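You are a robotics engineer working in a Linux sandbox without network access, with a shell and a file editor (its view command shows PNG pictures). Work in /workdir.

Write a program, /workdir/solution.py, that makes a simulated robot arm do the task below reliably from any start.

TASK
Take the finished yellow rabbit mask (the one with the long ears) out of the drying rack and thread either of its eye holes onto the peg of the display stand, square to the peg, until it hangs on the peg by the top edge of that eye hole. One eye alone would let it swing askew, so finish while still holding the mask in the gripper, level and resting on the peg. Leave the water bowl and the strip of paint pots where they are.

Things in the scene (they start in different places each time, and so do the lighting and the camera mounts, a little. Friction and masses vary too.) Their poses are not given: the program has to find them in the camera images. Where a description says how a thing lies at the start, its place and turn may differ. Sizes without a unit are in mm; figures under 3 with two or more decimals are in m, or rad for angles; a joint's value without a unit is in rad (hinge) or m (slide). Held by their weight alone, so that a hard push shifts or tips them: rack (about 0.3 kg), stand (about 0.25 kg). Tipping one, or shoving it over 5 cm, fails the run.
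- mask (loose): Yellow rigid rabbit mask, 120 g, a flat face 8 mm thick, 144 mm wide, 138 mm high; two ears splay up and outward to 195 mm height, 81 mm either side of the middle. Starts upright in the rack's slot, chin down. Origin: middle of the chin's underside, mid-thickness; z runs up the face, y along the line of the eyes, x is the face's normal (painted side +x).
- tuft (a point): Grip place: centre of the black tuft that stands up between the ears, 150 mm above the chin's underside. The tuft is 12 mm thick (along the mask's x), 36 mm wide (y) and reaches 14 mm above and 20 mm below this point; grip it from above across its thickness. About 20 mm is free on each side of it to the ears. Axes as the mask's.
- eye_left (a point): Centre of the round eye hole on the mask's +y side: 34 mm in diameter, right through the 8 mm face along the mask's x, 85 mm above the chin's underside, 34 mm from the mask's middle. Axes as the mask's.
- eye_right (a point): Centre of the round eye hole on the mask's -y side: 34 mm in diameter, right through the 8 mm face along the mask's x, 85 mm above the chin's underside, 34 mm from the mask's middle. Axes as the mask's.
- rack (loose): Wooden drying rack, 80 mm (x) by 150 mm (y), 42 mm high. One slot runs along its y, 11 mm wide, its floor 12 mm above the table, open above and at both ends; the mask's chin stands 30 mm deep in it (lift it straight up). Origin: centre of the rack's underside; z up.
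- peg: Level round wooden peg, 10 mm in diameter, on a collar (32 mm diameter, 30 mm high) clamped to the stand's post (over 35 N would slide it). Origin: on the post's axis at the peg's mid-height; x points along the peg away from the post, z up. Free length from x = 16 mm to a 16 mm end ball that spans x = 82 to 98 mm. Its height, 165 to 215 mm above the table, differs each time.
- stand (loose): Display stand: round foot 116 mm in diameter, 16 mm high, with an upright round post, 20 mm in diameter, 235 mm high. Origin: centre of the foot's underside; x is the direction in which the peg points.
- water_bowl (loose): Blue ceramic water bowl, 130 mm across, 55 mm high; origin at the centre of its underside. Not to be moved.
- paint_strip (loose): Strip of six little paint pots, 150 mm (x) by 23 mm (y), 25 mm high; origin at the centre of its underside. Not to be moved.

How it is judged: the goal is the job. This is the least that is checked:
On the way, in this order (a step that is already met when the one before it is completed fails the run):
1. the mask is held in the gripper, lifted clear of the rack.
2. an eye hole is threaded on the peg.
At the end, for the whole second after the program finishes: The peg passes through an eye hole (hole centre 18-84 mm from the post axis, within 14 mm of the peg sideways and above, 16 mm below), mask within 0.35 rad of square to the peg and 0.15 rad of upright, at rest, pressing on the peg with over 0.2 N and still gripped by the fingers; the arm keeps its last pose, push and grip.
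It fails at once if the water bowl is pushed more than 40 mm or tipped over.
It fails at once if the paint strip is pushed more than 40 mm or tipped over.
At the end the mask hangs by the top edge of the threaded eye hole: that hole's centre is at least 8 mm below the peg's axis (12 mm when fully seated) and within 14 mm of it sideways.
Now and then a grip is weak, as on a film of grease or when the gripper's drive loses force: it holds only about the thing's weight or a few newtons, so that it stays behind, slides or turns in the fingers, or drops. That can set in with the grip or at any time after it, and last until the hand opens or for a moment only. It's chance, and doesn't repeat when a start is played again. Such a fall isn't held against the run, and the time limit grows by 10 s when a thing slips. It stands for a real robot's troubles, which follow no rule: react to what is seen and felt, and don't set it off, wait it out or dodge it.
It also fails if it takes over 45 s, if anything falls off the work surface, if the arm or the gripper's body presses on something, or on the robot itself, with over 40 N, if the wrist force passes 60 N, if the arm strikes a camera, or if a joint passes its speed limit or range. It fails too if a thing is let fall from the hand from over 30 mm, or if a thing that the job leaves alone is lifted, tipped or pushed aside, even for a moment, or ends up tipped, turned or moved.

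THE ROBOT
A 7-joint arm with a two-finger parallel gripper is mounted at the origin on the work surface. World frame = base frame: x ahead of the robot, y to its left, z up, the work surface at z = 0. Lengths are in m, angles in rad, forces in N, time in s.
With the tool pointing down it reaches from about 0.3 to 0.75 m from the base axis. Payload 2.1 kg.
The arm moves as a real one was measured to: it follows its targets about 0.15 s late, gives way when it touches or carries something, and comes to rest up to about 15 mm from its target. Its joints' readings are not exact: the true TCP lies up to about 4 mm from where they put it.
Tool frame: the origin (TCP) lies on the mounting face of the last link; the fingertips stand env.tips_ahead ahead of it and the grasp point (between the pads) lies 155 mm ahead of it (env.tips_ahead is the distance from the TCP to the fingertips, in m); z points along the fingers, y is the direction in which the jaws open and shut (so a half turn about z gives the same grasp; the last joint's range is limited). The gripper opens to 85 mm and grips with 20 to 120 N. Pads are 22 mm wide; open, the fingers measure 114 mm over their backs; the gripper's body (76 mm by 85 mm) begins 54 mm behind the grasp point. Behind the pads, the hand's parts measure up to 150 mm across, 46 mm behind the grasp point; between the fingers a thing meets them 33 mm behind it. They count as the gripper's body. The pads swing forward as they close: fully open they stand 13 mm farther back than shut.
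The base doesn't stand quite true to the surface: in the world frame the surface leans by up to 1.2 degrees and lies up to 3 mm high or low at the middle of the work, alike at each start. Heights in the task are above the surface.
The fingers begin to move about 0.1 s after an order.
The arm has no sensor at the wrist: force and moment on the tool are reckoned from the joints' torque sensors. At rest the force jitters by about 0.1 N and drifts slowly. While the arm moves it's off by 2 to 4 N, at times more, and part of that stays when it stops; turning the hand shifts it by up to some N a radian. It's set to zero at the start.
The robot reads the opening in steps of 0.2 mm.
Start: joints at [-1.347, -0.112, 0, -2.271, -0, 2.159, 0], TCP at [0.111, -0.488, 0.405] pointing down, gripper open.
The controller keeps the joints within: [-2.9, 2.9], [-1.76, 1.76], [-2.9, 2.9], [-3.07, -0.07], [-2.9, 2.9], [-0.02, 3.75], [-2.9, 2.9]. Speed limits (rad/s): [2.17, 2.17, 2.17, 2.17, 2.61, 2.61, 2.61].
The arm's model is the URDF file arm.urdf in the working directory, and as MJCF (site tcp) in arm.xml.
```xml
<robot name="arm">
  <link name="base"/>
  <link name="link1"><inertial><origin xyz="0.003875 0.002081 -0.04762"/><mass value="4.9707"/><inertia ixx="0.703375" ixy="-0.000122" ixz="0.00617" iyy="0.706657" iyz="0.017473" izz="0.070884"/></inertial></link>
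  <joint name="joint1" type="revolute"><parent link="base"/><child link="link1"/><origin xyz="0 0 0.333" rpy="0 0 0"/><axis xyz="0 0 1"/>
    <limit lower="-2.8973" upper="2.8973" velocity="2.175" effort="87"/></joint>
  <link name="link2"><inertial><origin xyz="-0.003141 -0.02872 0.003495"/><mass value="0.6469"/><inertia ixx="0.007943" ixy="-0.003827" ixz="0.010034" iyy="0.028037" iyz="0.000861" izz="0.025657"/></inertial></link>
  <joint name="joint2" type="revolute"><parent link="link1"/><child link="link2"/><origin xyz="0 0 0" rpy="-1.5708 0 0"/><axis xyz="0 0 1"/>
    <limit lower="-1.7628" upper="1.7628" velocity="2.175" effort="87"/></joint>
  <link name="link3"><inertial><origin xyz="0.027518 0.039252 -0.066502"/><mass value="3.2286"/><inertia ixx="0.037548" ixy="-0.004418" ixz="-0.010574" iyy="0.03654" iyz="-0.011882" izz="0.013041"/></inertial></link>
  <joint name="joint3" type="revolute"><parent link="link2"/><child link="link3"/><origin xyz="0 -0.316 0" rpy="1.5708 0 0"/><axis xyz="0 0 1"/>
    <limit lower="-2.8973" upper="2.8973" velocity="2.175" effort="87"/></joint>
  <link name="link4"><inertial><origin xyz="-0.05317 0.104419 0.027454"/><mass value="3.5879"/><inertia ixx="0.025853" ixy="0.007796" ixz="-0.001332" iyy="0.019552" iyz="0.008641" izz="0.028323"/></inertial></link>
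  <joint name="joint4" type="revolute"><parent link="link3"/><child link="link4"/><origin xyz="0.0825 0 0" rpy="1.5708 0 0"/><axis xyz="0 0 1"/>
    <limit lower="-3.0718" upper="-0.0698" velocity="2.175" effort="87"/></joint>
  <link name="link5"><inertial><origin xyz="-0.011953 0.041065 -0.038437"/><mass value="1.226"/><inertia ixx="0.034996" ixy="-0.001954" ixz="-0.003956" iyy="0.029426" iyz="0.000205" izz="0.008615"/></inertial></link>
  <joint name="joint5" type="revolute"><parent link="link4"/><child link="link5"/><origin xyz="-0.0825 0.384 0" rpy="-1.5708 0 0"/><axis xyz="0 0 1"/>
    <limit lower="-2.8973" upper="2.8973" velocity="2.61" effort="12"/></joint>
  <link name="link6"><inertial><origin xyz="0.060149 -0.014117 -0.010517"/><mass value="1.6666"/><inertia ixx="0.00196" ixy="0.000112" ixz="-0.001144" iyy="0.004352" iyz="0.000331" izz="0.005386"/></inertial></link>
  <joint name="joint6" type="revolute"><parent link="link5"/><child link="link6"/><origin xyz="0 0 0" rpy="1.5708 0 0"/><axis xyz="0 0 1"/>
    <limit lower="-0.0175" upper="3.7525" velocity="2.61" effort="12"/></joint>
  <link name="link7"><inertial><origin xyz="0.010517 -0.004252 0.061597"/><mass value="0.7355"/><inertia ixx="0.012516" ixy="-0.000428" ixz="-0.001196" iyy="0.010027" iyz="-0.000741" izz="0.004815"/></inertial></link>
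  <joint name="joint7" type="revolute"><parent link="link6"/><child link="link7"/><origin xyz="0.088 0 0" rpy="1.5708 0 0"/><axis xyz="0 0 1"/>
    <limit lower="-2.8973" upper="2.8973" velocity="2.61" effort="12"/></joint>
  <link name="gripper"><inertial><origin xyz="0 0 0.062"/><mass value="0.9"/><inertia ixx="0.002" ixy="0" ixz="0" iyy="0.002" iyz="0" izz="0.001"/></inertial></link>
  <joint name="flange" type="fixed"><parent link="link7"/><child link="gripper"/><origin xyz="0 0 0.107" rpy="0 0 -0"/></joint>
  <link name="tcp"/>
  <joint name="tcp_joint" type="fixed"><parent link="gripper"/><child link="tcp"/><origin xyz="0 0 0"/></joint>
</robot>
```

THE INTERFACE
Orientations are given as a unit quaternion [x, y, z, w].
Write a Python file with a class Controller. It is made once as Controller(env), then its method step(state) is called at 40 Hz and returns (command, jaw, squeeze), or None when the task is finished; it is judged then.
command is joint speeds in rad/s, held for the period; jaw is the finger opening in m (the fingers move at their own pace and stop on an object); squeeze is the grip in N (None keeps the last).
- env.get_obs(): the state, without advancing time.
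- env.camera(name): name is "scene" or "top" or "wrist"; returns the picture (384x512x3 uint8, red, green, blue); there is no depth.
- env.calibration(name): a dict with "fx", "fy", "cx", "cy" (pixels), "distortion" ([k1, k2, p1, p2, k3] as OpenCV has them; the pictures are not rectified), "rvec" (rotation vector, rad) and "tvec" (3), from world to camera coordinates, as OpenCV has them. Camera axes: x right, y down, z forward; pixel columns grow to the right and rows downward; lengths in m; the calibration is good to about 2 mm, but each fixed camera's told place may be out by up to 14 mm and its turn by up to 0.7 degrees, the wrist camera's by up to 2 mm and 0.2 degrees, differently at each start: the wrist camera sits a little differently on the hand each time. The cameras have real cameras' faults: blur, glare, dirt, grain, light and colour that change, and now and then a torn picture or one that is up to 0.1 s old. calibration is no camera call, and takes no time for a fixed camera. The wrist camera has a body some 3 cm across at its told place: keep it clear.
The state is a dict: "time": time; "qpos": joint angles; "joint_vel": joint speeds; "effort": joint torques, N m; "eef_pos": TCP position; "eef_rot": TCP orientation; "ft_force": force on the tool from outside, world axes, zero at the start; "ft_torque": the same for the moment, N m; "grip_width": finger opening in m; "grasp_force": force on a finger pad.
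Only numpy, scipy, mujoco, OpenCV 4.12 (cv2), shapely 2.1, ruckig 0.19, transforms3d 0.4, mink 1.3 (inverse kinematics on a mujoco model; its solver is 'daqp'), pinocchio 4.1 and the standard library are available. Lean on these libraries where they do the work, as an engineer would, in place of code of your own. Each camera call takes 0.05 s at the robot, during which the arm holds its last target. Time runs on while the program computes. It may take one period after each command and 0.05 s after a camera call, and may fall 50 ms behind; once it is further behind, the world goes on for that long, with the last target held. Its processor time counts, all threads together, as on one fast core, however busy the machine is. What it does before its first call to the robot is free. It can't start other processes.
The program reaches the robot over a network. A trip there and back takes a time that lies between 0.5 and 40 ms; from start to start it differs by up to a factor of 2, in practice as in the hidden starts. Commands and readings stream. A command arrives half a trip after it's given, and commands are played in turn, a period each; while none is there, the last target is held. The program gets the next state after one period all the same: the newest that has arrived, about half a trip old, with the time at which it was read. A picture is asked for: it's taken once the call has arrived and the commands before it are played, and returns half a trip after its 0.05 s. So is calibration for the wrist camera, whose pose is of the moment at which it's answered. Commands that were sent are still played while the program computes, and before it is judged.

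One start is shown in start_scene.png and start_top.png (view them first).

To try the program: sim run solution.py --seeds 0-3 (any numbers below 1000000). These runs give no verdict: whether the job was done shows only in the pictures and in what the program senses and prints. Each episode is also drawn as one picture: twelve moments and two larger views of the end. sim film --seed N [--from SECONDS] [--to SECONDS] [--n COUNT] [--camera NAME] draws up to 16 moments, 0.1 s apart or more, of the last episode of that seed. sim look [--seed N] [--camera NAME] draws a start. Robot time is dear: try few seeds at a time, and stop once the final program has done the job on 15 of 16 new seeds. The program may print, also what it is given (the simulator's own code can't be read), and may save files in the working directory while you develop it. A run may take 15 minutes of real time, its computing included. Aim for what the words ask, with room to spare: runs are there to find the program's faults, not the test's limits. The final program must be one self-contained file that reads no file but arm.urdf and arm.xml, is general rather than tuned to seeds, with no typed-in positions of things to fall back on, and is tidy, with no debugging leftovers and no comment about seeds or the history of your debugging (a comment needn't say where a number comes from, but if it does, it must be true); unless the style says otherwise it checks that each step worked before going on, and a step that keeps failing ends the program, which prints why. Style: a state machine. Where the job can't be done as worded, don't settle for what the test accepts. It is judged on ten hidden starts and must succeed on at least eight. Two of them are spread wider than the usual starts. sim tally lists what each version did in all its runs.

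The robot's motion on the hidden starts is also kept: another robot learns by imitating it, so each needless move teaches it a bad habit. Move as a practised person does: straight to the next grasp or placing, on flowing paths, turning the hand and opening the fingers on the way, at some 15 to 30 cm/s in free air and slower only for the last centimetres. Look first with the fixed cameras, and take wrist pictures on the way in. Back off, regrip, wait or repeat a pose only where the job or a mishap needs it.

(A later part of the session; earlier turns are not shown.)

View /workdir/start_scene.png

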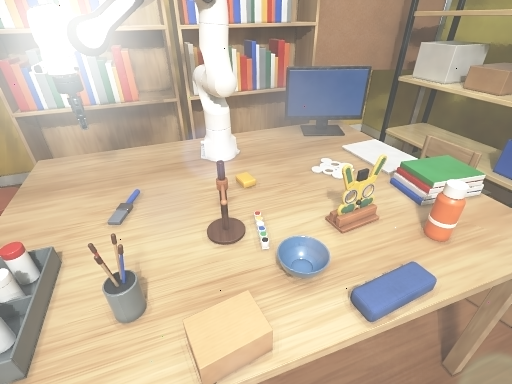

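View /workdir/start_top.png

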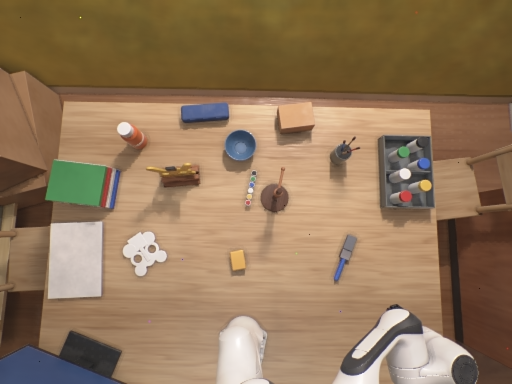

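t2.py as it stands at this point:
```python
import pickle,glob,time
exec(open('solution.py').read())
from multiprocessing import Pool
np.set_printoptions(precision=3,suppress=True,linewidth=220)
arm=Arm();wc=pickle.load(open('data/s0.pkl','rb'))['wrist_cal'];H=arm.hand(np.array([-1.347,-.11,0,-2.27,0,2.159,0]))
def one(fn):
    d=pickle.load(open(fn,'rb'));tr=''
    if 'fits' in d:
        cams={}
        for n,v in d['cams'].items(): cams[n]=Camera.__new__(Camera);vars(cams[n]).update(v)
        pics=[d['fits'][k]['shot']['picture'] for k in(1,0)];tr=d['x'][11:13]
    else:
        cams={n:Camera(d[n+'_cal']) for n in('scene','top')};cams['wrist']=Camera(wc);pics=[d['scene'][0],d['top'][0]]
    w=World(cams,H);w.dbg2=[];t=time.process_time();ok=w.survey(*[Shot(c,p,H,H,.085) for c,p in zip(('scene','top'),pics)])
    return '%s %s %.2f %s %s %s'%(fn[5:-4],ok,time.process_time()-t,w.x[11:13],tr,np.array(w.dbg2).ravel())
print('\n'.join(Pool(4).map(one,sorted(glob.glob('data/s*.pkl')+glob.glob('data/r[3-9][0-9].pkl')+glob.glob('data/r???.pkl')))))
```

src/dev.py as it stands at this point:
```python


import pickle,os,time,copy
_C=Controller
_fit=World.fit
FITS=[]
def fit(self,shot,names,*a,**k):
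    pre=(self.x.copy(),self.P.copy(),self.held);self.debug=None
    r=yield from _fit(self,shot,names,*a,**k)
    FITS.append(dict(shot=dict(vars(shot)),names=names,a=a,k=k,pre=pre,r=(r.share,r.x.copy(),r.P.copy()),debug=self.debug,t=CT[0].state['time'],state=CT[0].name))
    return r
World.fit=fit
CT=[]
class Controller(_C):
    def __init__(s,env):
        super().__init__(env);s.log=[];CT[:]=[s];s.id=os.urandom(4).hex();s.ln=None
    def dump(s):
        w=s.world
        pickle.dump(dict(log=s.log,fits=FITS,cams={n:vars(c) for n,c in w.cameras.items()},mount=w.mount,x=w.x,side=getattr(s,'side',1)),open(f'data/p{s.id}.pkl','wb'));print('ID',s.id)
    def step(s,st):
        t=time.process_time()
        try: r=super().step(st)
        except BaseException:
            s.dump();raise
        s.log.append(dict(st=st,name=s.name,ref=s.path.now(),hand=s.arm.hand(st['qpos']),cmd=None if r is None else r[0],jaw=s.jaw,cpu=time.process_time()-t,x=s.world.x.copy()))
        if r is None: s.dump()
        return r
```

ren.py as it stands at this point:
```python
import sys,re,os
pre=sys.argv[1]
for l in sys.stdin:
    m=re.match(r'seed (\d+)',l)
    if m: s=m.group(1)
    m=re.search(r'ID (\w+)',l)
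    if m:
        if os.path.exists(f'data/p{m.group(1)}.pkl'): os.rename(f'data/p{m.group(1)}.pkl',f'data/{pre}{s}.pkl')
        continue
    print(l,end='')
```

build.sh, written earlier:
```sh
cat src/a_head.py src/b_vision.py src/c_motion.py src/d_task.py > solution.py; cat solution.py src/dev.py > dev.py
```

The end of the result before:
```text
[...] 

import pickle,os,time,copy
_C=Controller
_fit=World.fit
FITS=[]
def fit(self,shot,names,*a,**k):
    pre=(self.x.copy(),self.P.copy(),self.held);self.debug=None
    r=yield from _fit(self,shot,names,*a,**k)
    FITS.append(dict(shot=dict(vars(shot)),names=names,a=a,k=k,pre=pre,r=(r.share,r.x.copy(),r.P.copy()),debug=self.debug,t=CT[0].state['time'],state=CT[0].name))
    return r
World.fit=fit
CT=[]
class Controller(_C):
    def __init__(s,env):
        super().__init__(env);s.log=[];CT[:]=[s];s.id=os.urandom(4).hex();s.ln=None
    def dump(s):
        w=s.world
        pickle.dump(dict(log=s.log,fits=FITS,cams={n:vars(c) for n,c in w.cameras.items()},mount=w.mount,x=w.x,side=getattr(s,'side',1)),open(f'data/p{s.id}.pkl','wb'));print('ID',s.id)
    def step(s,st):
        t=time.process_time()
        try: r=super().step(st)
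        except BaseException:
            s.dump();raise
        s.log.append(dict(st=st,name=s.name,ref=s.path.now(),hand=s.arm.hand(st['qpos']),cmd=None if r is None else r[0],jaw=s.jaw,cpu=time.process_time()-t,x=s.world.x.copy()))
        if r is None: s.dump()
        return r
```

```bash
cd /workdir; grep -n "def peg_guesses" -A48 src/b_vision.py; export OMP_NUM_THREADS=1; python t2.py
```

```text
254:def peg_guesses(world, shots, count=4):
255-    """The best guesses (score, yaw, height) at the peg: a thin stripe, darker or redder than its ground."""
256-    yaws, heights = np.arange(-np.pi, np.pi, 0.03), np.arange(0.162, 0.219, 0.003)
257-    yaw, height, along = np.meshgrid(yaws, heights, np.linspace(35, 92, 9) * MM, indexing="ij")
258-    way = np.stack([np.cos(yaw), np.sin(yaw), 0 * yaw], axis=-1)
259-    axis = way * along[..., None] + height[..., None] * [0, 0, 1]
260-    total = 0
261-    for shot in shots:
262-        camera = world.cameras[shot.camera]
263-        T = world.seen_from(shot, "stand", world.x) @ pose(yaw=-world.x[World.STAND][5])
264-        image = np.log(cv2.undistort(smoothed(shot.picture, 0.6), camera.matrix, camera.distortion) + 1)
265-        image = image @ np.float32([[-0.5, 1.0, 0.4], [0.3, 0.3, 0.3], [0.8, 0, 0]]).T
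266-
267-        def paleness(points):
268-            rays = apply(T, points) @ camera.matrix.T
269-            return sample(image, rays[..., :2] / rays[..., 2:])
270-
271-        eye = inverse(T)[:3, 3]
272-        side = unit(np.cross(way, eye - axis)) * 12 * MM
273-        stripe = np.minimum(paleness(axis + side), paleness(axis - side)) - paleness(axis)
274-        stripe = np.clip(stripe.max(axis=-1), -0.05, 0.25)
275-        # The post is such a stripe too, so what lies in line with it tells nothing.
276-        across = unit(np.cross(eye, [0, 0, 1]))
277-        stripe[(np.abs(axis @ across) < 14 * MM) & (way @ eye > 0)] = 0.08
278-        if shot.camera == "scene":      # from the side the collar's bulge shows the height as well
279-            flanks = np.array([paleness(grid(0, 0, heights + dz * MM)[:, None] + np.outer([-13.5, 13.5], across) * MM)
280-                               for dz in (-24, 24, -11, -4, 4, 11)])[..., 0]
281-            bulge = np.clip(flanks[:2].min(axis=0) - flanks[2:].mean(axis=0), -0.3, 0.3).mean(axis=1)
282-            stripe = 0.7 * stripe + 0.5 * bulge[:, None]
283-        total = total + stripe.mean(axis=2)
284-    peaks = np.argwhere(total == ndimage.maximum_filter(total, (7, 5)))
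285-    return sorted(((total[k, i], yaws[k], heights[i]) for k, i in peaks), reverse=True)[:count]
286-
287-
288-# ---------------------------------------------------------------- estimation
289-
290-@dataclass
291-class Shot:
292-    camera: str
293-    picture: np.ndarray
294-    hand: np.ndarray        # the hand's pose by the joint readings
295-    earlier: np.ndarray     # the same, 0.1 s before
296-    opening: float
297-
298-
299-@dataclass
300-class Edges:
301-    pixels: np.ndarray      # where the outlines are expected
302-    normals: np.ndarray     # outward, in the picture
r30 True 0.56 [-0.329  0.186] [-0.336  0.187] [ 1.3   -0.33   0.186  1.09   2.787  0.186  0.617 -3.036  0.186  0.543 -0.733  0.186]
r31 True 0.56 [-0.259  0.176] [-0.268  0.177] [ 1.198 -0.259  0.176  1.143  2.725  0.176  0.747 -2.487  0.177  1.037  1.627  0.176]
r32 True 0.56 [0.101 0.212] [0.126 0.211] [ 1.51   0.101  0.212  0.841  2.547  0.206  0.835 -2.09   0.214  0.443 -1.843  0.205]
r33 True 0.49 [0.031 0.184] [0.022 0.185] [1.487 0.029 0.185 1.497 0.031 0.184 1.488 0.023 0.185 1.075 2.449 0.189]
r34 True 0.47 [0.315 0.175] [0.297 0.175] [1.348 0.315 0.175 1.235 2.884 0.175 1.209 2.874 0.177 1.2   2.857 0.177]
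r35 True 0.46 [0.331 0.184] [0.324 0.185] [ 1.44   0.33   0.184  1.075  2.515  0.184  0.836 -1.577  0.181  0.806 -0.706  0.182]
r36 True 0.62 [0.289 0.213] [0.286 0.214] [ 1.191  0.289  0.213  0.632 -3.042  0.202  0.748  1.674  0.214  0.62   3.106  0.213]
r37 True 0.66 [-0.338  0.171] [-0.362  0.171] [ 1.328 -0.338  0.171  0.464  2.544  0.168  0.91  -0.505  0.215  0.821  0.287  0.169]
r38 True 0.49 [-0.02   0.199] [-0.02  0.2 ] [ 1.358 -0.018  0.199  1.382 -0.02   0.199  0.977 -3.147  0.198  0.959  3.132  0.198]
r39 True 0.49 [-0.213  0.178] [-0.228  0.179] [ 1.313 -0.213  0.178  1.012  2.551  0.179  0.724 -1.966  0.177  0.712 -0.799  0.179]
r40 True 0.46 [-0.125  0.17 ] [-0.14   0.169] [ 1.468 -0.12   0.169  1.475 -0.124  0.17   1.473 -0.122  0.169  1.087  2.573  0.17 ]
r41 True 0.50 [0.077 0.189] [0.073 0.189] [ 1.36   0.078  0.189  1.093 -3.023  0.191  0.862  1.804  0.189  1.016 -1.391  0.186]
r51 True 0.55 [0.138 0.204] [0.172 0.203] [ 1.384  0.137  0.204  0.998  2.399  0.2    0.82  -2.161  0.199  0.874 -2.027  0.202]
r52 True 0.51 [-0.362  0.169] [-0.394  0.172] [ 1.212 -0.362  0.169  1.043  2.688  0.17   0.837 -0.428  0.208  0.931 -0.499  0.169]
r53 True 0.52 [0.175 0.196] [0.141 0.196] [ 1.272  0.175  0.196  0.957  2.457  0.197  0.716 -1.789  0.199  0.825 -0.627  0.198]
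r54 True 0.48 [-0.292  0.174] [-0.297  0.176] [ 1.245 -0.292  0.174  1.083  2.639  0.176  0.85   0.362  0.172  0.639 -2.323  0.183]
r55 True 0.51 [0.331 0.186] [-0.419  0.182] [ 1.338  0.332  0.186  1.063 -0.418  0.183  1.132  2.406  0.188  0.759 -2.16   0.186]
s0 True 0.51 [0.159 0.169]  [1.284 0.161 0.169 1.257 0.161 0.168 0.956 2.992 0.17  0.958 2.983 0.167]
s1 True 0.55 [-0.096  0.208]  [ 1.395 -0.088  0.207  1.411 -0.096  0.208  0.784  2.354  0.199  0.802  0.134  0.2  ]
s10 True 0.62 [0.258 0.205]  [ 1.1    0.259  0.205  0.839 -3.075  0.204  0.756  3.148  0.206  0.717 -2.346  0.209]
s11 True 0.60 [2.969 0.181]  [1.193 2.969 0.183 0.559 2.968 0.183 1.206 2.966 0.182 1.242 2.969 0.181]
s12 True 0.47 [-2.353  0.216]  [ 0.8   -0.451  0.214  0.844 -2.354  0.216  0.454  0.001  0.214  0.623 -1.479  0.214]
s13 True 0.49 [-0.399  0.189]  [ 1.362 -0.404  0.19   1.372 -0.399  0.189  1.043  2.443  0.192  0.871 -1.91   0.192]
s14 True 0.60 [0.174 0.203]  [ 1.507  0.174  0.203  0.923  2.607  0.197  0.749 -2.299  0.203  0.718 -2.459  0.204]
s15 True 0.52 [-0.125  0.212]  [ 1.285 -0.125  0.212  0.805 -3.113  0.2    0.816  3.128  0.2    0.664  3.03   0.162]
s16 True 0.64 [0.296 0.2  ]  [1.346 0.296 0.2   0.962 2.577 0.201 1.018 0.29  0.202 0.851 1.65  0.205]
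s17 True 0.63 [0.083 0.217]  [ 1.291  0.082  0.217  0.851 -0.044  0.171  0.77   2.051  0.217  0.563 -3.09   0.17 ]
s18 True 0.51 [0.046 0.21 ]  [ 1.248  0.046  0.21   0.755  2.377  0.201  0.702 -1.882  0.204  1.02   0.08   0.205]
s19 True 0.50 [0.042 0.193]  [ 1.298  0.042  0.193  0.961  2.571  0.196  0.69  -2.046  0.194  0.719 -1.703  0.196]
s2 True 0.50 [-0.367  0.198]  [ 1.337 -0.367  0.198  0.866  3.124  0.192  0.862  0.917  0.195  0.881 -3.13   0.198]
s20 True 0.61 [0.411 0.165]  [ 1.228  0.411  0.165  1.054  2.566  0.17   0.769  0.124  0.172  0.728 -1.673  0.169]
s21 True 0.54 [-0.337  0.178]  [ 0.995 -3.113  0.179  1.129 -0.337  0.178  0.787  1.621  0.173  0.923  3.156  0.179]
s22 True 0.59 [0.26  0.182]  [1.469 0.263 0.181 1.482 0.265 0.181 1.477 0.26  0.182 1.485 0.26  0.182]
s23 True 0.51 [-0.256  0.189]  [ 1.362 -0.255  0.189  0.892  2.249  0.188  1.085  3.016  0.189  0.712 -1.693  0.193]
s3 True 0.52 [-0.264  0.195]  [ 1.471 -0.264  0.195  1.056  2.539  0.196  0.716 -2.308  0.196  0.8   -1.977  0.196]
s4 True 0.52 [-0.25   0.208]  [ 1.261 -0.25   0.209  1.252 -0.256  0.207  0.501 -0.306  0.163  0.84   2.939  0.205]
s5 True 0.51 [-0.37   0.213]  [ 1.418 -0.37   0.213  0.829  0.424  0.216  0.71   2.555  0.205  0.74  -2.306  0.212]
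s6 True 0.50 [-0.135  0.216]  [ 1.173 -0.135  0.216  1.014  2.325  0.212  0.865 -2.769  0.208  0.765 -2.415  0.218]
s7 True 0.56 [0.253 0.188]  [ 1.381  0.254  0.188  1.111  2.479  0.19   0.749 -1.785  0.187  0.781 -0.907  0.188]
s8 True 0.65 [-0.087  0.176]  [ 1.011  1.802  0.168  1.151  2.951  0.176  1.279 -0.087  0.176  0.716 -0.439  0.176]
s9 True 0.62 [0.313 0.208]  [1.447 0.313 0.208 0.971 2.684 0.2   1.151 0.376 0.205 0.883 0.405 0.163]
```

```bash
cd /workdir; export OMP_NUM_THREADS=1; python - <<'E'
s=open('src/b_vision.py').read()
s=s.replace('''def peg_guesses(world, shots, count=4):
    """The best guesses (score, yaw, height) at the peg: a thin stripe, darker or redder than its ground."""
    yaws, heights = np.arange(-np.pi, np.pi, 0.03), np.arange(0.162, 0.219, 0.003)''','''def peg_guesses(world, shots):
    """The best guesses (score, yaw, height) at the peg: a thin stripe, darker or redder than its ground."""
    yaws, heights = np.arange(-1.5, 1.5, 0.03), np.arange(0.162, 0.218, 0.003)''')
s=s.replace('''    peaks = np.argwhere(total == ndimage.maximum_filter(total, (7, 5)))
    return sorted(((total[k, i], yaws[k], heights[i]) for k, i in peaks), reverse=True)[:count]
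''','''    # Take the best, then the best that differs from it in yaw, then two that differ in height.
    guesses = []
    for rival in ("yaw", "height", "height", None):
        k, i = np.unravel_index(total.argmax(), total.shape)
        guesses.append((total[k, i], yaws[k], heights[i]))
        ...
''')
open('/tmp/b.py','w').write(s)
E
python - <<'E'
s=open('/tmp/b.py').read()
a=s.index("    # Take the best, then"); b=s.index("        ...\n")+12
s=s[:a]+'''    # The best at each of three levels, and the best that points elsewhere than the best of all.
    level = np.arange(len(heights)) * 3 // len(heights)
    elsewhere = np.abs(yaws - yaws[total.max(axis=1).argmax()])[:, None] > 0.25
    picks = [np.unravel_index(np.where(among, total, -np.inf).argmax(), total.shape)
             for among in (level == 0, level == 1, level == 2, elsewhere)]
    return [(total[k, i], yaws[k], heights[i]) for k, i in picks]
'''+s[b:]
open('/workdir/src/b_vision.py','w').write(s)
E
sh build.sh; python t2.py
```

```text
r30 True 0.45 [-0.328  0.186] [-0.336  0.187] [ 1.208 -0.328  0.186  1.322 -0.328  0.186  1.107 -0.337  0.188  0.546 -0.734  0.186]
r31 True 0.51 [-0.261  0.176] [-0.268  0.177] [ 1.223 -0.261  0.176  1.039 -0.268  0.177  0.632 -0.335  0.215  0.722 -0.666  0.176]
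r32 True 0.58 [0.099 0.212] [0.126 0.211] [0.314 0.263 0.163 1.037 0.118 0.21  1.511 0.098 0.212 1.175 0.14  0.21 ]
r33 True 0.54 [0.03  0.184] [0.022 0.185] [ 1.443  0.036  0.184  1.497  0.03   0.184  0.88  -0.069  0.213  0.726  0.47   0.19 ]
r34 True 0.57 [0.318 0.175] [0.297 0.175] [ 1.325  0.319  0.175  1.075  0.316  0.176  0.356  0.346  0.2    0.87  -0.126  0.174]
r35 True 0.39 [0.333 0.184] [0.324 0.185] [ 1.44   0.332  0.184  1.408  0.328  0.184  0.696  1.128  0.214  0.851 -1.484  0.183]
r36 True 0.52 [0.29  0.213] [0.286 0.214] [0.67  0.145 0.169 1.031 0.284 0.212 1.2   0.29  0.213 0.675 1.457 0.212]
r37 True 0.48 [-0.338  0.171] [-0.362  0.171] [ 1.314 -0.338  0.171  1.031 -0.369  0.175  0.946 -0.5    0.215  0.815  0.299  0.168]
r38 True 0.51 [-0.02   0.199] [-0.02  0.2 ] [ 1.026 -0.033  0.193  1.374 -0.02   0.199  1.353 -0.02   0.199  0.824 -1.552  0.196]
r39 True 0.63 [-0.214  0.178] [-0.228  0.179] [ 1.309 -0.214  0.178  1.28  -0.215  0.179  0.945 -0.232  0.182  0.724 -0.794  0.179]
r40 True 0.61 [-0.123  0.169] [-0.14   0.169] [ 1.474 -0.123  0.169  1.031 -0.141  0.171  0.439 -0.287  0.211  0.709  1.525  0.177]
r41 True 0.63 [0.077 0.189] [0.073 0.189] [ 1.256  0.076  0.188  1.344  0.078  0.189  1.137  0.087  0.191  1.025 -1.394  0.186]
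r51 True 0.51 [0.132 0.205] [0.172 0.203] [0.802 0.266 0.176 1.347 0.177 0.202 1.399 0.131 0.205 0.843 0.538 0.197]
r52 True 0.45 [-0.349  0.166] [-0.394  0.172] [ 1.198 -0.349  0.166  1.013 -0.375  0.171  0.821 -0.436  0.216  0.932 -0.425  0.169]
r53 True 0.47 [0.179 0.195] [0.141 0.196] [ 0.804  0.223  0.189  1.262  0.179  0.196  1.228  0.171  0.196  0.797 -0.633  0.198]
r54 True 0.48 [-0.292  0.175] [-0.297  0.176] [ 1.255 -0.292  0.175  1.194 -0.306  0.177  0.575 -0.385  0.211  0.825  0.345  0.173]
r55 True 0.50 [0.33  0.187] [-0.419  0.182] [ 1.077 -0.405  0.182  1.341  0.331  0.186  0.62  -0.048  0.197  1.082 -0.429  0.185]
s0 True 0.46 [0.161 0.169]  [ 1.29   0.162  0.169  1.08   0.158  0.17   0.327  0.21   0.214  0.718 -0.198  0.171]
s1 True 0.40 [-0.09   0.207]  [ 0.933 -0.048  0.203  1.105 -0.07   0.206  1.396 -0.09   0.207  0.83   0.098  0.201]
s10 True 0.46 [0.257 0.205]  [0.418 0.147 0.163 1.005 0.252 0.2   1.062 0.258 0.205 1.012 0.212 0.204]
s11 True 0.56 [-0.306  0.182]  [ 1.246 -0.306  0.181  1.254 -0.306  0.182  0.693 -0.307  0.217  0.761  1.409  0.179]
s12 True 0.62 [-0.271  0.175]  [ 1.006 -0.271  0.174  0.919 -0.311  0.18   0.815 -0.446  0.214  0.444  0.018  0.214]
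s13 True 0.60 [-0.406  0.19 ]  [ 1.283 -0.396  0.188  1.349 -0.406  0.19   1.137 -0.414  0.191  0.706 -1.2    0.194]
s14 True 0.41 [0.174 0.203]  [ 1.013  0.188  0.2    1.474  0.179  0.202  1.507  0.173  0.203  0.752 -0.483  0.203]
s15 True 0.43 [-0.123  0.212]  [ 0.479 -0.236  0.167  1.08  -0.126  0.21   1.272 -0.123  0.212  0.764 -0.556  0.166]
s16 True 0.49 [0.295 0.2  ]  [0.79  0.332 0.19  1.346 0.295 0.2   1.301 0.294 0.201 1.044 0.262 0.201]
s17 True 0.45 [0.086 0.217]  [ 0.889 -0.041  0.173  0.719 -0.012  0.179  1.315  0.085  0.217  0.813 -1.524  0.215]
s18 True 0.54 [0.045 0.21 ]  [0.763 0.139 0.188 1.047 0.065 0.207 1.251 0.045 0.21  1.051 0.097 0.207]
s19 True 0.38 [0.043 0.193]  [ 0.861  0.071  0.186  1.29   0.043  0.193  1.098  0.033  0.195  0.807 -0.522  0.192]
s2 True 0.39 [-0.366  0.198]  [ 1.001 -0.364  0.195  1.352 -0.365  0.198  1.329 -0.365  0.199  0.823  1.006  0.191]
s20 True 0.52 [0.41  0.165]  [1.237 0.41  0.165 0.667 0.37  0.175 0.599 1.44  0.218 0.762 0.116 0.173]
s21 True 0.45 [-0.344  0.178]  [ 1.121 -0.344  0.178  1.067 -0.328  0.179  0.268 -0.283  0.201  0.769 -1.136  0.18 ]
s22 True 0.39 [0.257 0.182]  [1.49  0.257 0.181 1.491 0.257 0.182 0.944 0.223 0.185 1.147 0.282 0.181]
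s23 True 0.39 [-0.257  0.189]  [ 1.278 -0.263  0.187  1.357 -0.257  0.189  1.101 -0.249  0.19   1.061 -0.235  0.189]
s3 True 0.39 [-0.262  0.195]  [ 1.038 -0.229  0.19   1.491 -0.261  0.195  1.315 -0.269  0.196  0.765  1.498  0.192]
s4 True 0.51 [-0.252  0.208]  [ 0.504 -0.295  0.164  1.153 -0.255  0.206  1.268 -0.252  0.209  1.065 -0.224  0.208]
s5 True 0.39 [-0.373  0.214]  [ 0.315 -0.204  0.164  0.38  -0.297  0.189  1.406 -0.372  0.214  0.854  0.467  0.214]
s6 True 0.41 [-0.136  0.216]  [ 0.792 -0.165  0.167  0.59  -0.145  0.19   1.187 -0.135  0.216  0.69  -1.561  0.216]
s7 True 0.42 [0.252 0.188]  [ 1.102  0.284  0.186  1.381  0.252  0.188  0.484 -0.144  0.199  0.971  0.017  0.193]
s8 True 0.48 [-0.089  0.176]  [ 1.281 -0.088  0.176  1.25  -0.086  0.177  0.669 -0.041  0.215  1.032  1.439  0.175]
s9 True 0.45 [0.321 0.207]  [0.889 0.404 0.163 1.246 0.319 0.206 1.462 0.321 0.207 1.171 0.371 0.205]
```

```bash
cd /workdir; export OMP_NUM_THREADS=1; sim run dev.py --seeds 55 | python ren.py r; sim tally | tail -20
```

```text
seed 55: ran (13.95 s, 0.36 s of it while the program computed)
  peaks (forces smoothed over 0.04 s; joint_speed as a share of its limit): {'wrist_N': 3.18, 'joint_speed': 0.56}
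  printed:
    5.9 s, carry: the grip has weakened to 33 N.
    8.8 s, align: the mask has slipped 5 mm and turned -0.01 rad in the fingers.
    9.2 s, align: the mask is sliding in the fingers.
    Done at 12.6 s: eye 51 mm from the post, 11.2 mm below and 2.2 mm beside the peg, tilt 0.01 rad, pressing 3.7 N.
seed 55 drawn, picture: /workdir/pics/film_53_55.png
1 run
version 1, probe.py: 2 runs, on seeds 0-1; peak wrist force 0 N, highest fall 0 mm, largest shift of a thing to be left alone 0 mm
version 2, probe.py: 22 runs, on seeds 2-23; peak wrist force 0 N, highest fall 0 mm, largest shift of a thing to be left alone 0 mm
version 3, probe2.py: 1 runs, on seeds 2; peak wrist force 1 N, highest fall 0 mm, largest shift of a thing to be left alone 0 mm
version 4, dev.py: 2 runs, on seeds 2-3; peak wrist force 12 N, highest fall 0 mm, largest shift of a thing to be left alone 0 mm
version 5, dev.py: 8 runs, on seeds 0,2,8,10,12,14,16,21; peak wrist force 4 N, highest fall 0 mm, largest shift of a thing to be left alone 0 mm
version 6, dev.py: 12 runs, on seeds 30-41; peak wrist force 4 N, highest fall 0 mm, largest shift of a thing to be left alone 0 mm
version 7, inj_A.py: 1 runs, on seeds 51; peak wrist force 3 N, highest fall 0 mm, largest shift of a thing to be left alone 0 mm
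version 8, inj_B.py: 1 runs, on seeds 52; peak wrist force 3 N, highest fall 0 mm, largest shift of a thing to be left alone 0 mm
version 9, inj_C.py: 1 runs, on seeds 53; peak wrist force 3 N, highest fall 0 mm, largest shift of a thing to be left alone 0 mm
version 10, inj_D.py: 1 runs, on seeds 54; peak wrist force 3 N, highest fall 55 mm, largest shift of a thing to be left alone 3 mm
version 11, inj_E.py: 1 runs, on seeds 55; peak wrist force 3 N, highest fall 48 mm, largest shift of a thing to be left alone 0 mm
version 12, dev.py: 1 runs, on seeds 55; peak wrist force 3 N, highest fall 6 mm, largest shift of a thing to be left alone 244 mm
The program as it stands hasn't run.
```

View /workdir/pics/film_53_55.png

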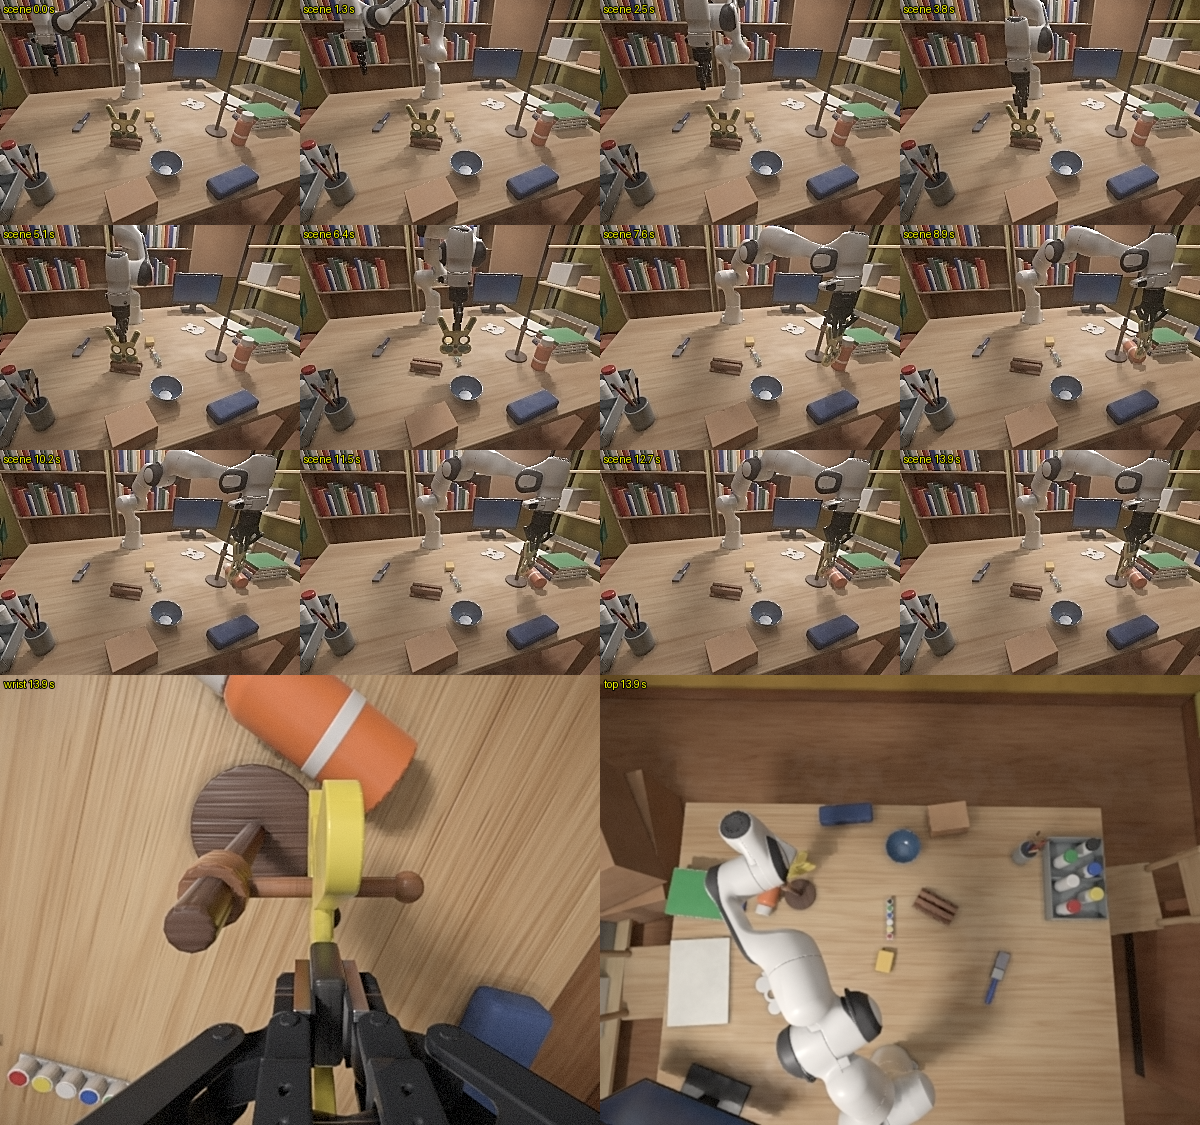

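```bash
cd /workdir; export OMP_NUM_THREADS=1; cat clut.py; ls data | tr '\n' ' '; python - <<'E'
import pickle,cv2,numpy as np
d=pickle.load(open('data/r55.pkl','rb'))
for f in d['fits']: print(round(f['t'],2),f['state'],f['shot']['camera'],f['names'],round(f['r'][0],2))
print(d['x'][:13])
t=d['fits'][0]['shot']['picture'];s=d['fits'][1]['shot']['picture']
cv2.imwrite('pics/z.png',cv2.resize(np.hstack([s,t]),None,fx=1.9,fy=1.9,interpolation=cv2.INTER_CUBIC)[...,::-1])
E
```

View /workdir/pics/z.png

```text
import pickle,glob,re
exec(open('solution.py').read())
np.set_printoptions(precision=3,suppress=True,linewidth=220)
arm=Arm();wc=pickle.load(open('data/s0.pkl','rb'))['wrist_cal'];T=[]
for fn in sorted(glob.glob('data/s*.pkl')+glob.glob('data/r[3-9][0-9].pkl')+glob.glob('data/r???.pkl')):
    d=pickle.load(open(fn,'rb'))
    if 'fits' in d:
        cams={}
        for n,v in d['cams'].items(): cams[n]=Camera.__new__(Camera);vars(cams[n]).update(v)
        top=d['fits'][0]['shot']['picture'];x=[f for f in d['fits'] if f['state']=='look'][-1]['r'][1]
    else:
        cams={n:Camera(d[n+'_cal']) for n in('scene','top')};cams['wrist']=Camera(wc);H=arm.hand(d['st']['qpos']);w=World(cams,H)
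        w.survey(*[Shot(c,d[c][0],H,H,.085) for c in('scene','top')]);x=w.x;top=d['top'][0]
    if abs(x[7])<.24: continue
    G=np.stack(np.meshgrid(np.arange(-.25,.25,.002)[::-1],np.arange(-.1,.3,.002)[::-1]),-1)[...,::-1].reshape(-1,2)
    P=apply(inverse(cams['top'].pose@pose(*x[19:25]))@pose(*x[6:12]),np.c_[G,np.full(len(G),.13)])
    im=cv2.remap(top[:,:,::-1],cams['top'].project(P)[0].reshape(200,250,2).astype('f4'),None,1)
    s=np.sign(x[7]);px=lambda a,b:(int((.25-b)/.002),int((.3-a)/.002))
    cv2.polylines(im,[np.array([px(.05,.04*s),px(.135,.04*s),px(.145,-.05*s),px(.145,-.2*s)])],0,(255,0,255))
    cv2.putText(im,fn[5:-4]+' %.2f %.2f'%(x[6],x[7]),(3,190),0,.5,(0,0,0));T.append(cv2.resize(im,None,fx=1.3,fy=1.3))
while len(T)%6:T.append(T[0]*0)
cv2.imwrite('pics/z2.png',np.vstack([np.hstack(T[i:i+6]) for i in range(0,len(T),6)]))
probe2.pkl r0.pkl r10.pkl r12.pkl r14.pkl r16.pkl r2.pkl r21.pkl r3.pkl r30.pkl r31.pkl r32.pkl r33.pkl r34.pkl r35.pkl r36.pkl r37.pkl r38.pkl r39.pkl r40.pkl r41.pkl r51.pkl r52.pkl r53.pkl r54.pkl r55.pkl r8.pkl s0.pkl s1.pkl s10.pkl s11.pkl s12.pkl s13.pkl s14.pkl s15.pkl s16.pkl s17.pkl s18.pkl s19.pkl s2.pkl s20.pkl s21.pkl s22.pkl s23.pkl s3.pkl s4.pkl s5.pkl s6.pkl s7.pkl s8.pkl s9.pkl xr0.pkl xr10.pkl xr12.pkl xr14.pkl xr16.pkl xr2.pkl xr21.pkl xr30.pkl xr31.pkl xr32.pkl xr33.pkl xr34.pkl xr35.pkl xr36.pkl xr37.pkl xr38.pkl xr39.pkl xr40.pkl xr41.pkl xr52.pkl xr53.pkl xr8.pkl 0.2 look top ['stand'] 0.98
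0.2 look scene ['stand'] 1.0
0.2 look top ['peg'] 0.66
0.2 look scene ['peg'] 0.76
0.2 look top ['peg'] 0.91
0.2 look scene ['peg'] 0.88
0.2 look top ['peg'] 0.58
0.2 look scene ['peg'] 0.57
0.2 look top ['peg'] 0.7
0.2 look scene ['peg'] 0.72
0.2 look scene ['mask'] 0.84
3.12 descend wrist ['mask'] 0.76
3.42 descend wrist ['mask'] 0.73
5.42 lift scene ['mask'] 0.84
5.52 lift scene ['mask'] 0.84
8.37 carry wrist ['stand', 'peg'] 0.64
8.49 carry wrist ['stand', 'peg'] 0.66
8.59 carry scene ['peg'] 0.88
8.81 align scene ['mask'] 0.83
9.0 align wrist ['stand', 'peg'] 0.86
9.42 align scene ['mask'] 0.82
9.62 align wrist ['stand', 'peg'] 0.76
10.64 thread wrist ['stand', 'peg'] 0.74
12.46 verify scene ['mask'] 0.69
[ 8.58742058e-05 -8.28991653e-04 -1.61419910e-03 -1.81949966e-02
 -2.25783698e-03  2.66857380e-03  5.96188806e-01  3.40659792e-01
 -7.43859090e-04  4.55896415e-03  3.12873342e-04  3.48115735e-01
  1.85397823e-01]
```

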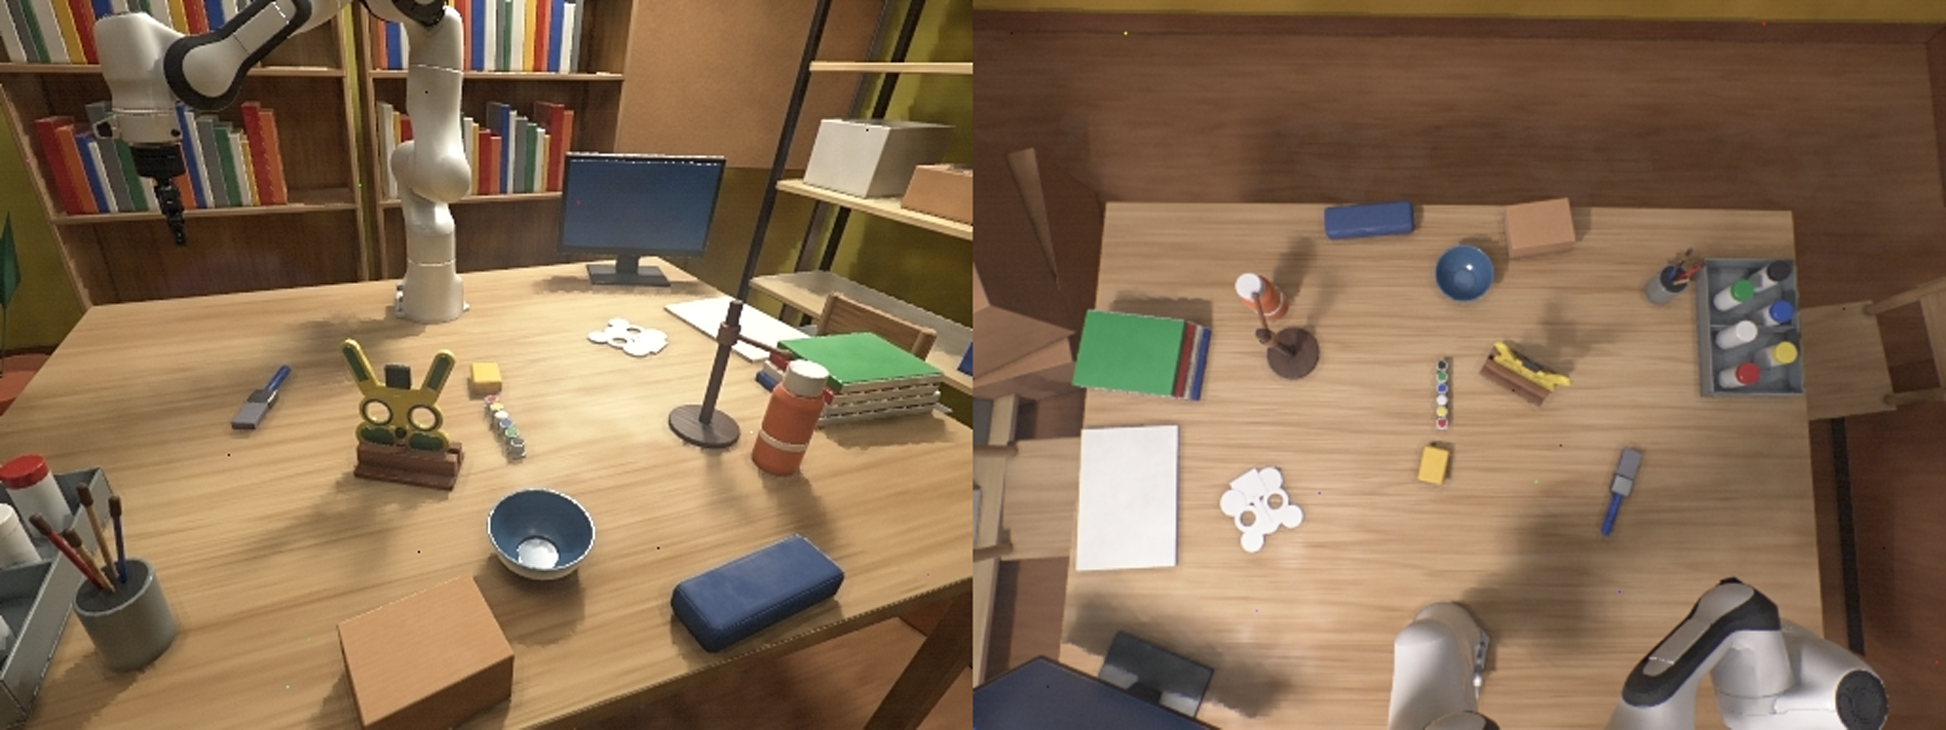

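```bash
cd /workdir; export OMP_NUM_THREADS=1; python clut.py; python - <<'E'
import pickle,glob,cv2,numpy as np
T=[]
for fn in sorted(glob.glob('data/s*.pkl')+glob.glob('data/r[3-9][0-9].pkl')):
    d=pickle.load(open(fn,'rb'))
    t=d['fits'][0]['shot']['picture'] if 'fits' in d else d['top'][0]
    t=t[90:300,70:440].copy();cv2.putText(t,fn[5:-4],(3,200),0,.6,(0,0,255),2);T.append(cv2.resize(t,None,fx=.85,fy=.85))
while len(T)%6:T.append(T[0]*0)
cv2.imwrite('pics/z.png',np.vstack([np.hstack(T[i:i+6]) for i in range(0,len(T),6)])[...,::-1])
E
```

View /workdir/pics/z.png

View /workdir/pics/z2.png

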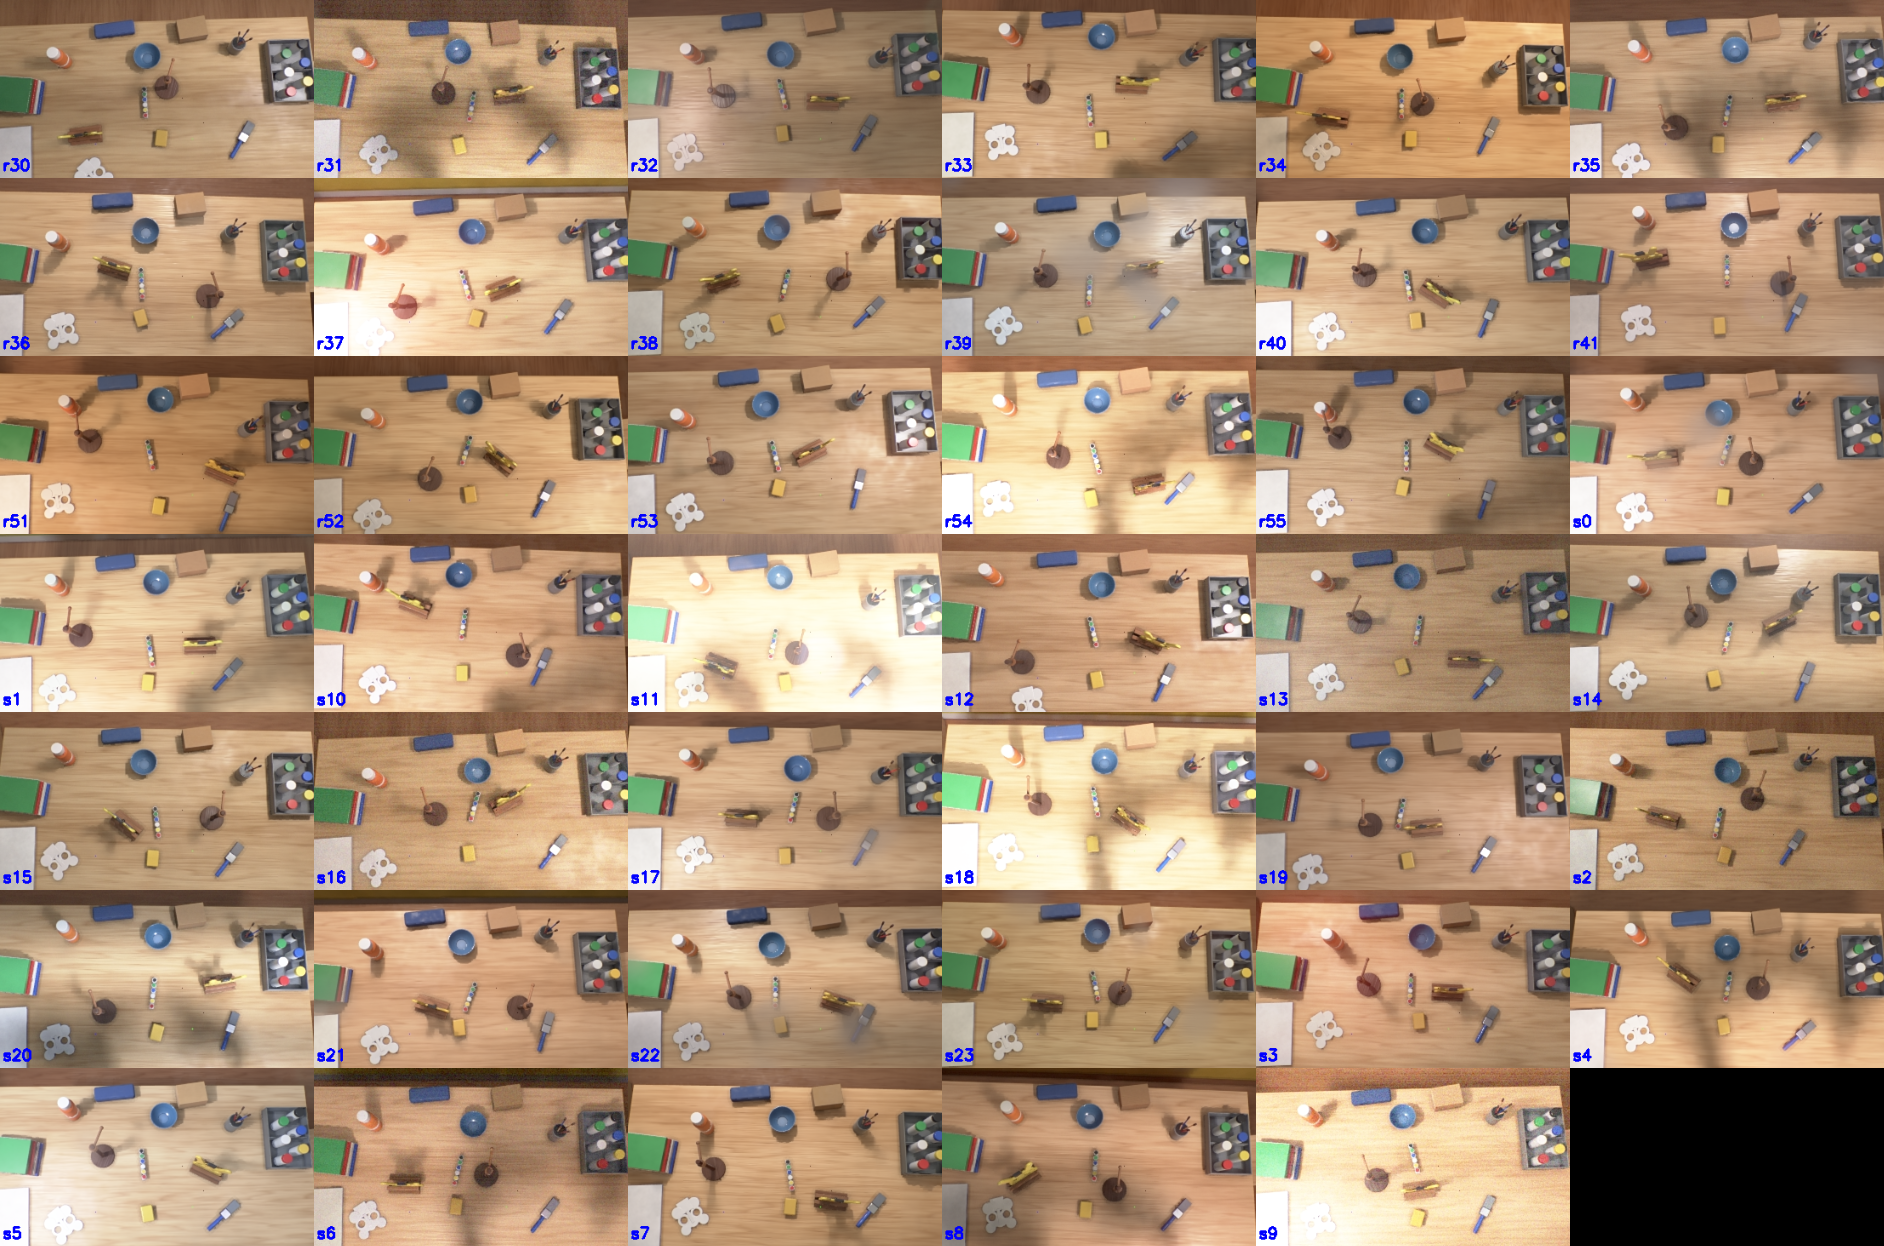

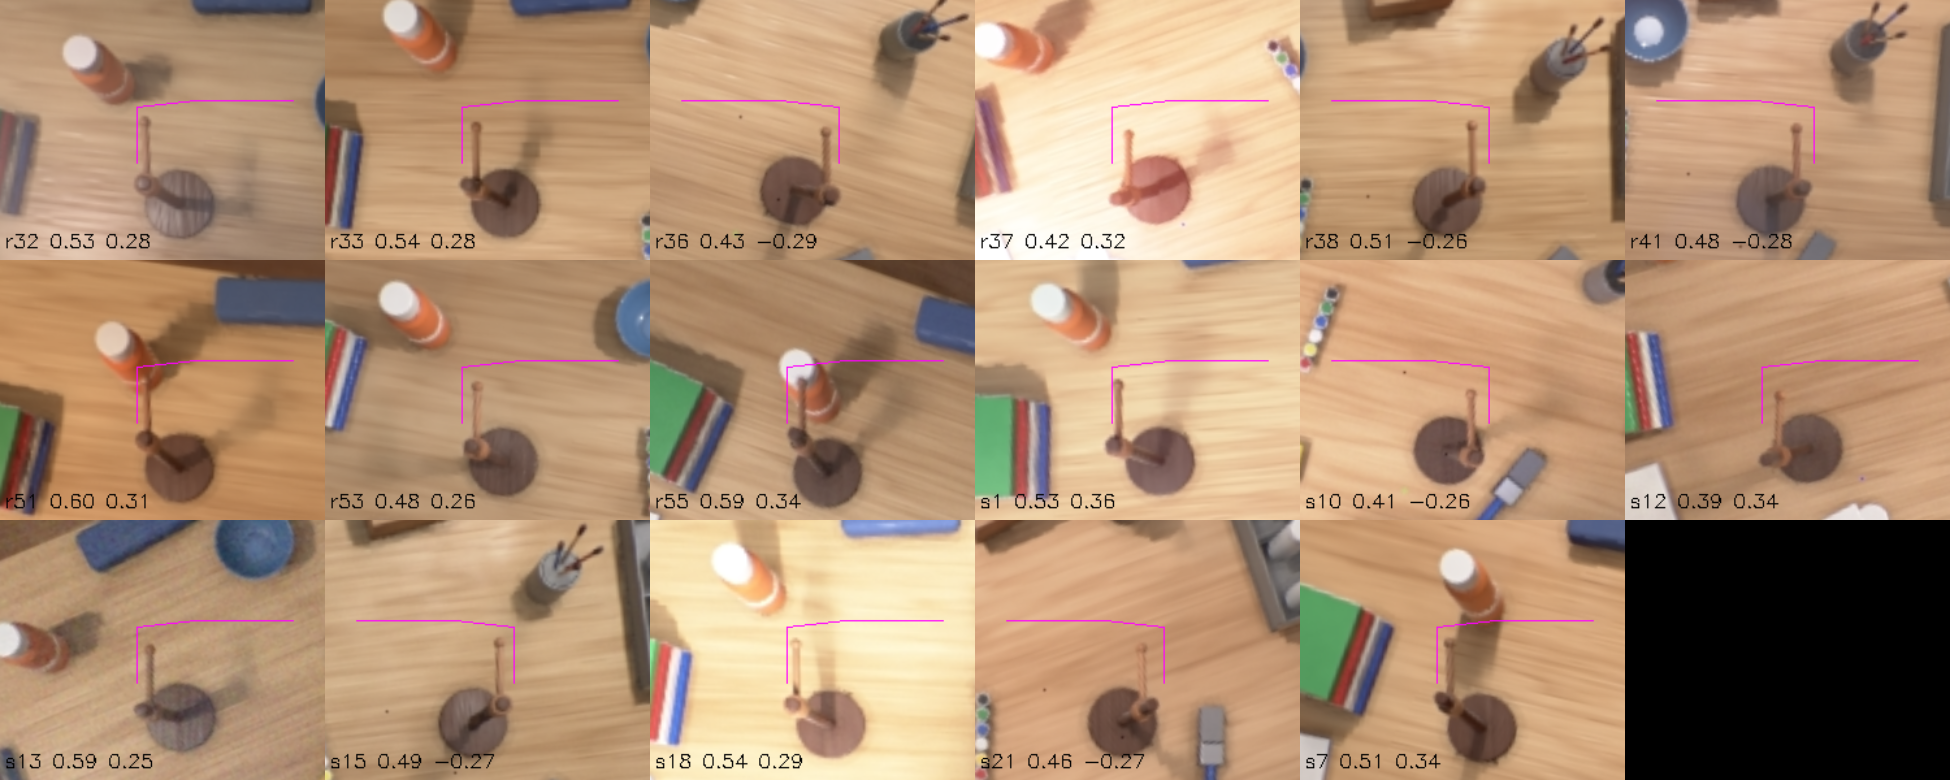

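```bash
cd /workdir; export OMP_NUM_THREADS=1; python - <<'E'
import pickle,glob
exec(open('solution.py').read())
np.set_printoptions(precision=1,suppress=True,linewidth=220)
for fn in sorted(glob.glob('data/r[3-9][0-9].pkl')):
    d=pickle.load(open(fn,'rb'))
    ws=[f for f in d['fits'] if f['shot']['camera']=='wrist' and 'peg' in f['names']]
    if not ws: continue
    x=ws[-1]['r'][1];x0=ws[0]['pre'][0]
    def eye(x,h): return apply(inverse(pose(*x[6:12])@pose(z=x[12]))@h@pose(*x[31:37])@pose(*x[:6]),[0,d['side']*EYE_Y,-EYE_DROP])*1e3
    h=ws[0]['shot']['hand']
    E=np.array([eye(x,l['hand']) for l in d['log'] if l['name']=='carry'])
    m=np.abs(E[:,1])<55
    print(fn,eye(x,h),eye(x,h)-eye(x0,h),'min along when overlapping',E[m,0].min().round(1) if m.any() else None,E[:,0].max().round(1))
E
```

```text
data/r30.pkl [125.7  38.   -5.6] [-8.1  5.2 -5.5] min along when overlapping 123.4 130.3
data/r31.pkl [129.  -28.2  -1.1] [-0.8  1.6 -1. ] min along when overlapping 127.9 134.3
data/r32.pkl [126.2 -29.9  -2.1] [-4.   1.1 -2.3] min along when overlapping 125.5 130.4
data/r33.pkl [130.  -28.9  -1.9] [-0.   2.1 -1.9] min along when overlapping 128.9 135.1
data/r34.pkl [130.1  34.4   0. ] [-0.2  2.3  0.1] min along when overlapping 129.1 134.3
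data/r35.pkl [132.  -32.1  -9.1] [ 0.3 -0.4 -8.7] min along when overlapping 129.5 136.9
data/r36.pkl [134.8  32.9  -0.5] [-1.6  2.3 -0.4] min along when overlapping 130.2 227.9
data/r37.pkl [134.  -28.8  -1.7] [ 2.1  3.2 -1.8] min along when overlapping 130.6 199.2
data/r38.pkl [130.2  32.6   0.8] [0.2 2.  0.7] min along when overlapping 129.0 135.4
data/r39.pkl [126.3 -25.8  -2.2] [-3.1  3.6 -2.1] min along when overlapping 125.1 131.3
data/r40.pkl [122.9 -25.6   0.5] [-6.9  4.4  0.9] min along when overlapping 121.9 128.8
data/r41.pkl [124.1  32.2  -1.2] [-5.9  0.4 -1.1] min along when overlapping 123.1 165.7
data/r51.pkl [126.8 -31.5   0.2] [-5.7 -0.1 -1.2] min along when overlapping 125.8 127.7
data/r52.pkl [141.  -27.1  -4.6] [ 3.8  2.4 -4.4] min along when overlapping 134.0 221.8
data/r53.pkl [125.5 -24.3   1.4] [-4.9  7.5  1.3] min along when overlapping 122.8 132.2
data/r54.pkl [140.9 -32.9  -2.9] [10.9 -1.8 -3.1] min along when overlapping 139.8 146.7
data/r55.pkl [127.4 -25.   -6.3] [-5.5  5.5 -7.6] min along when overlapping 124.5 129.2
```

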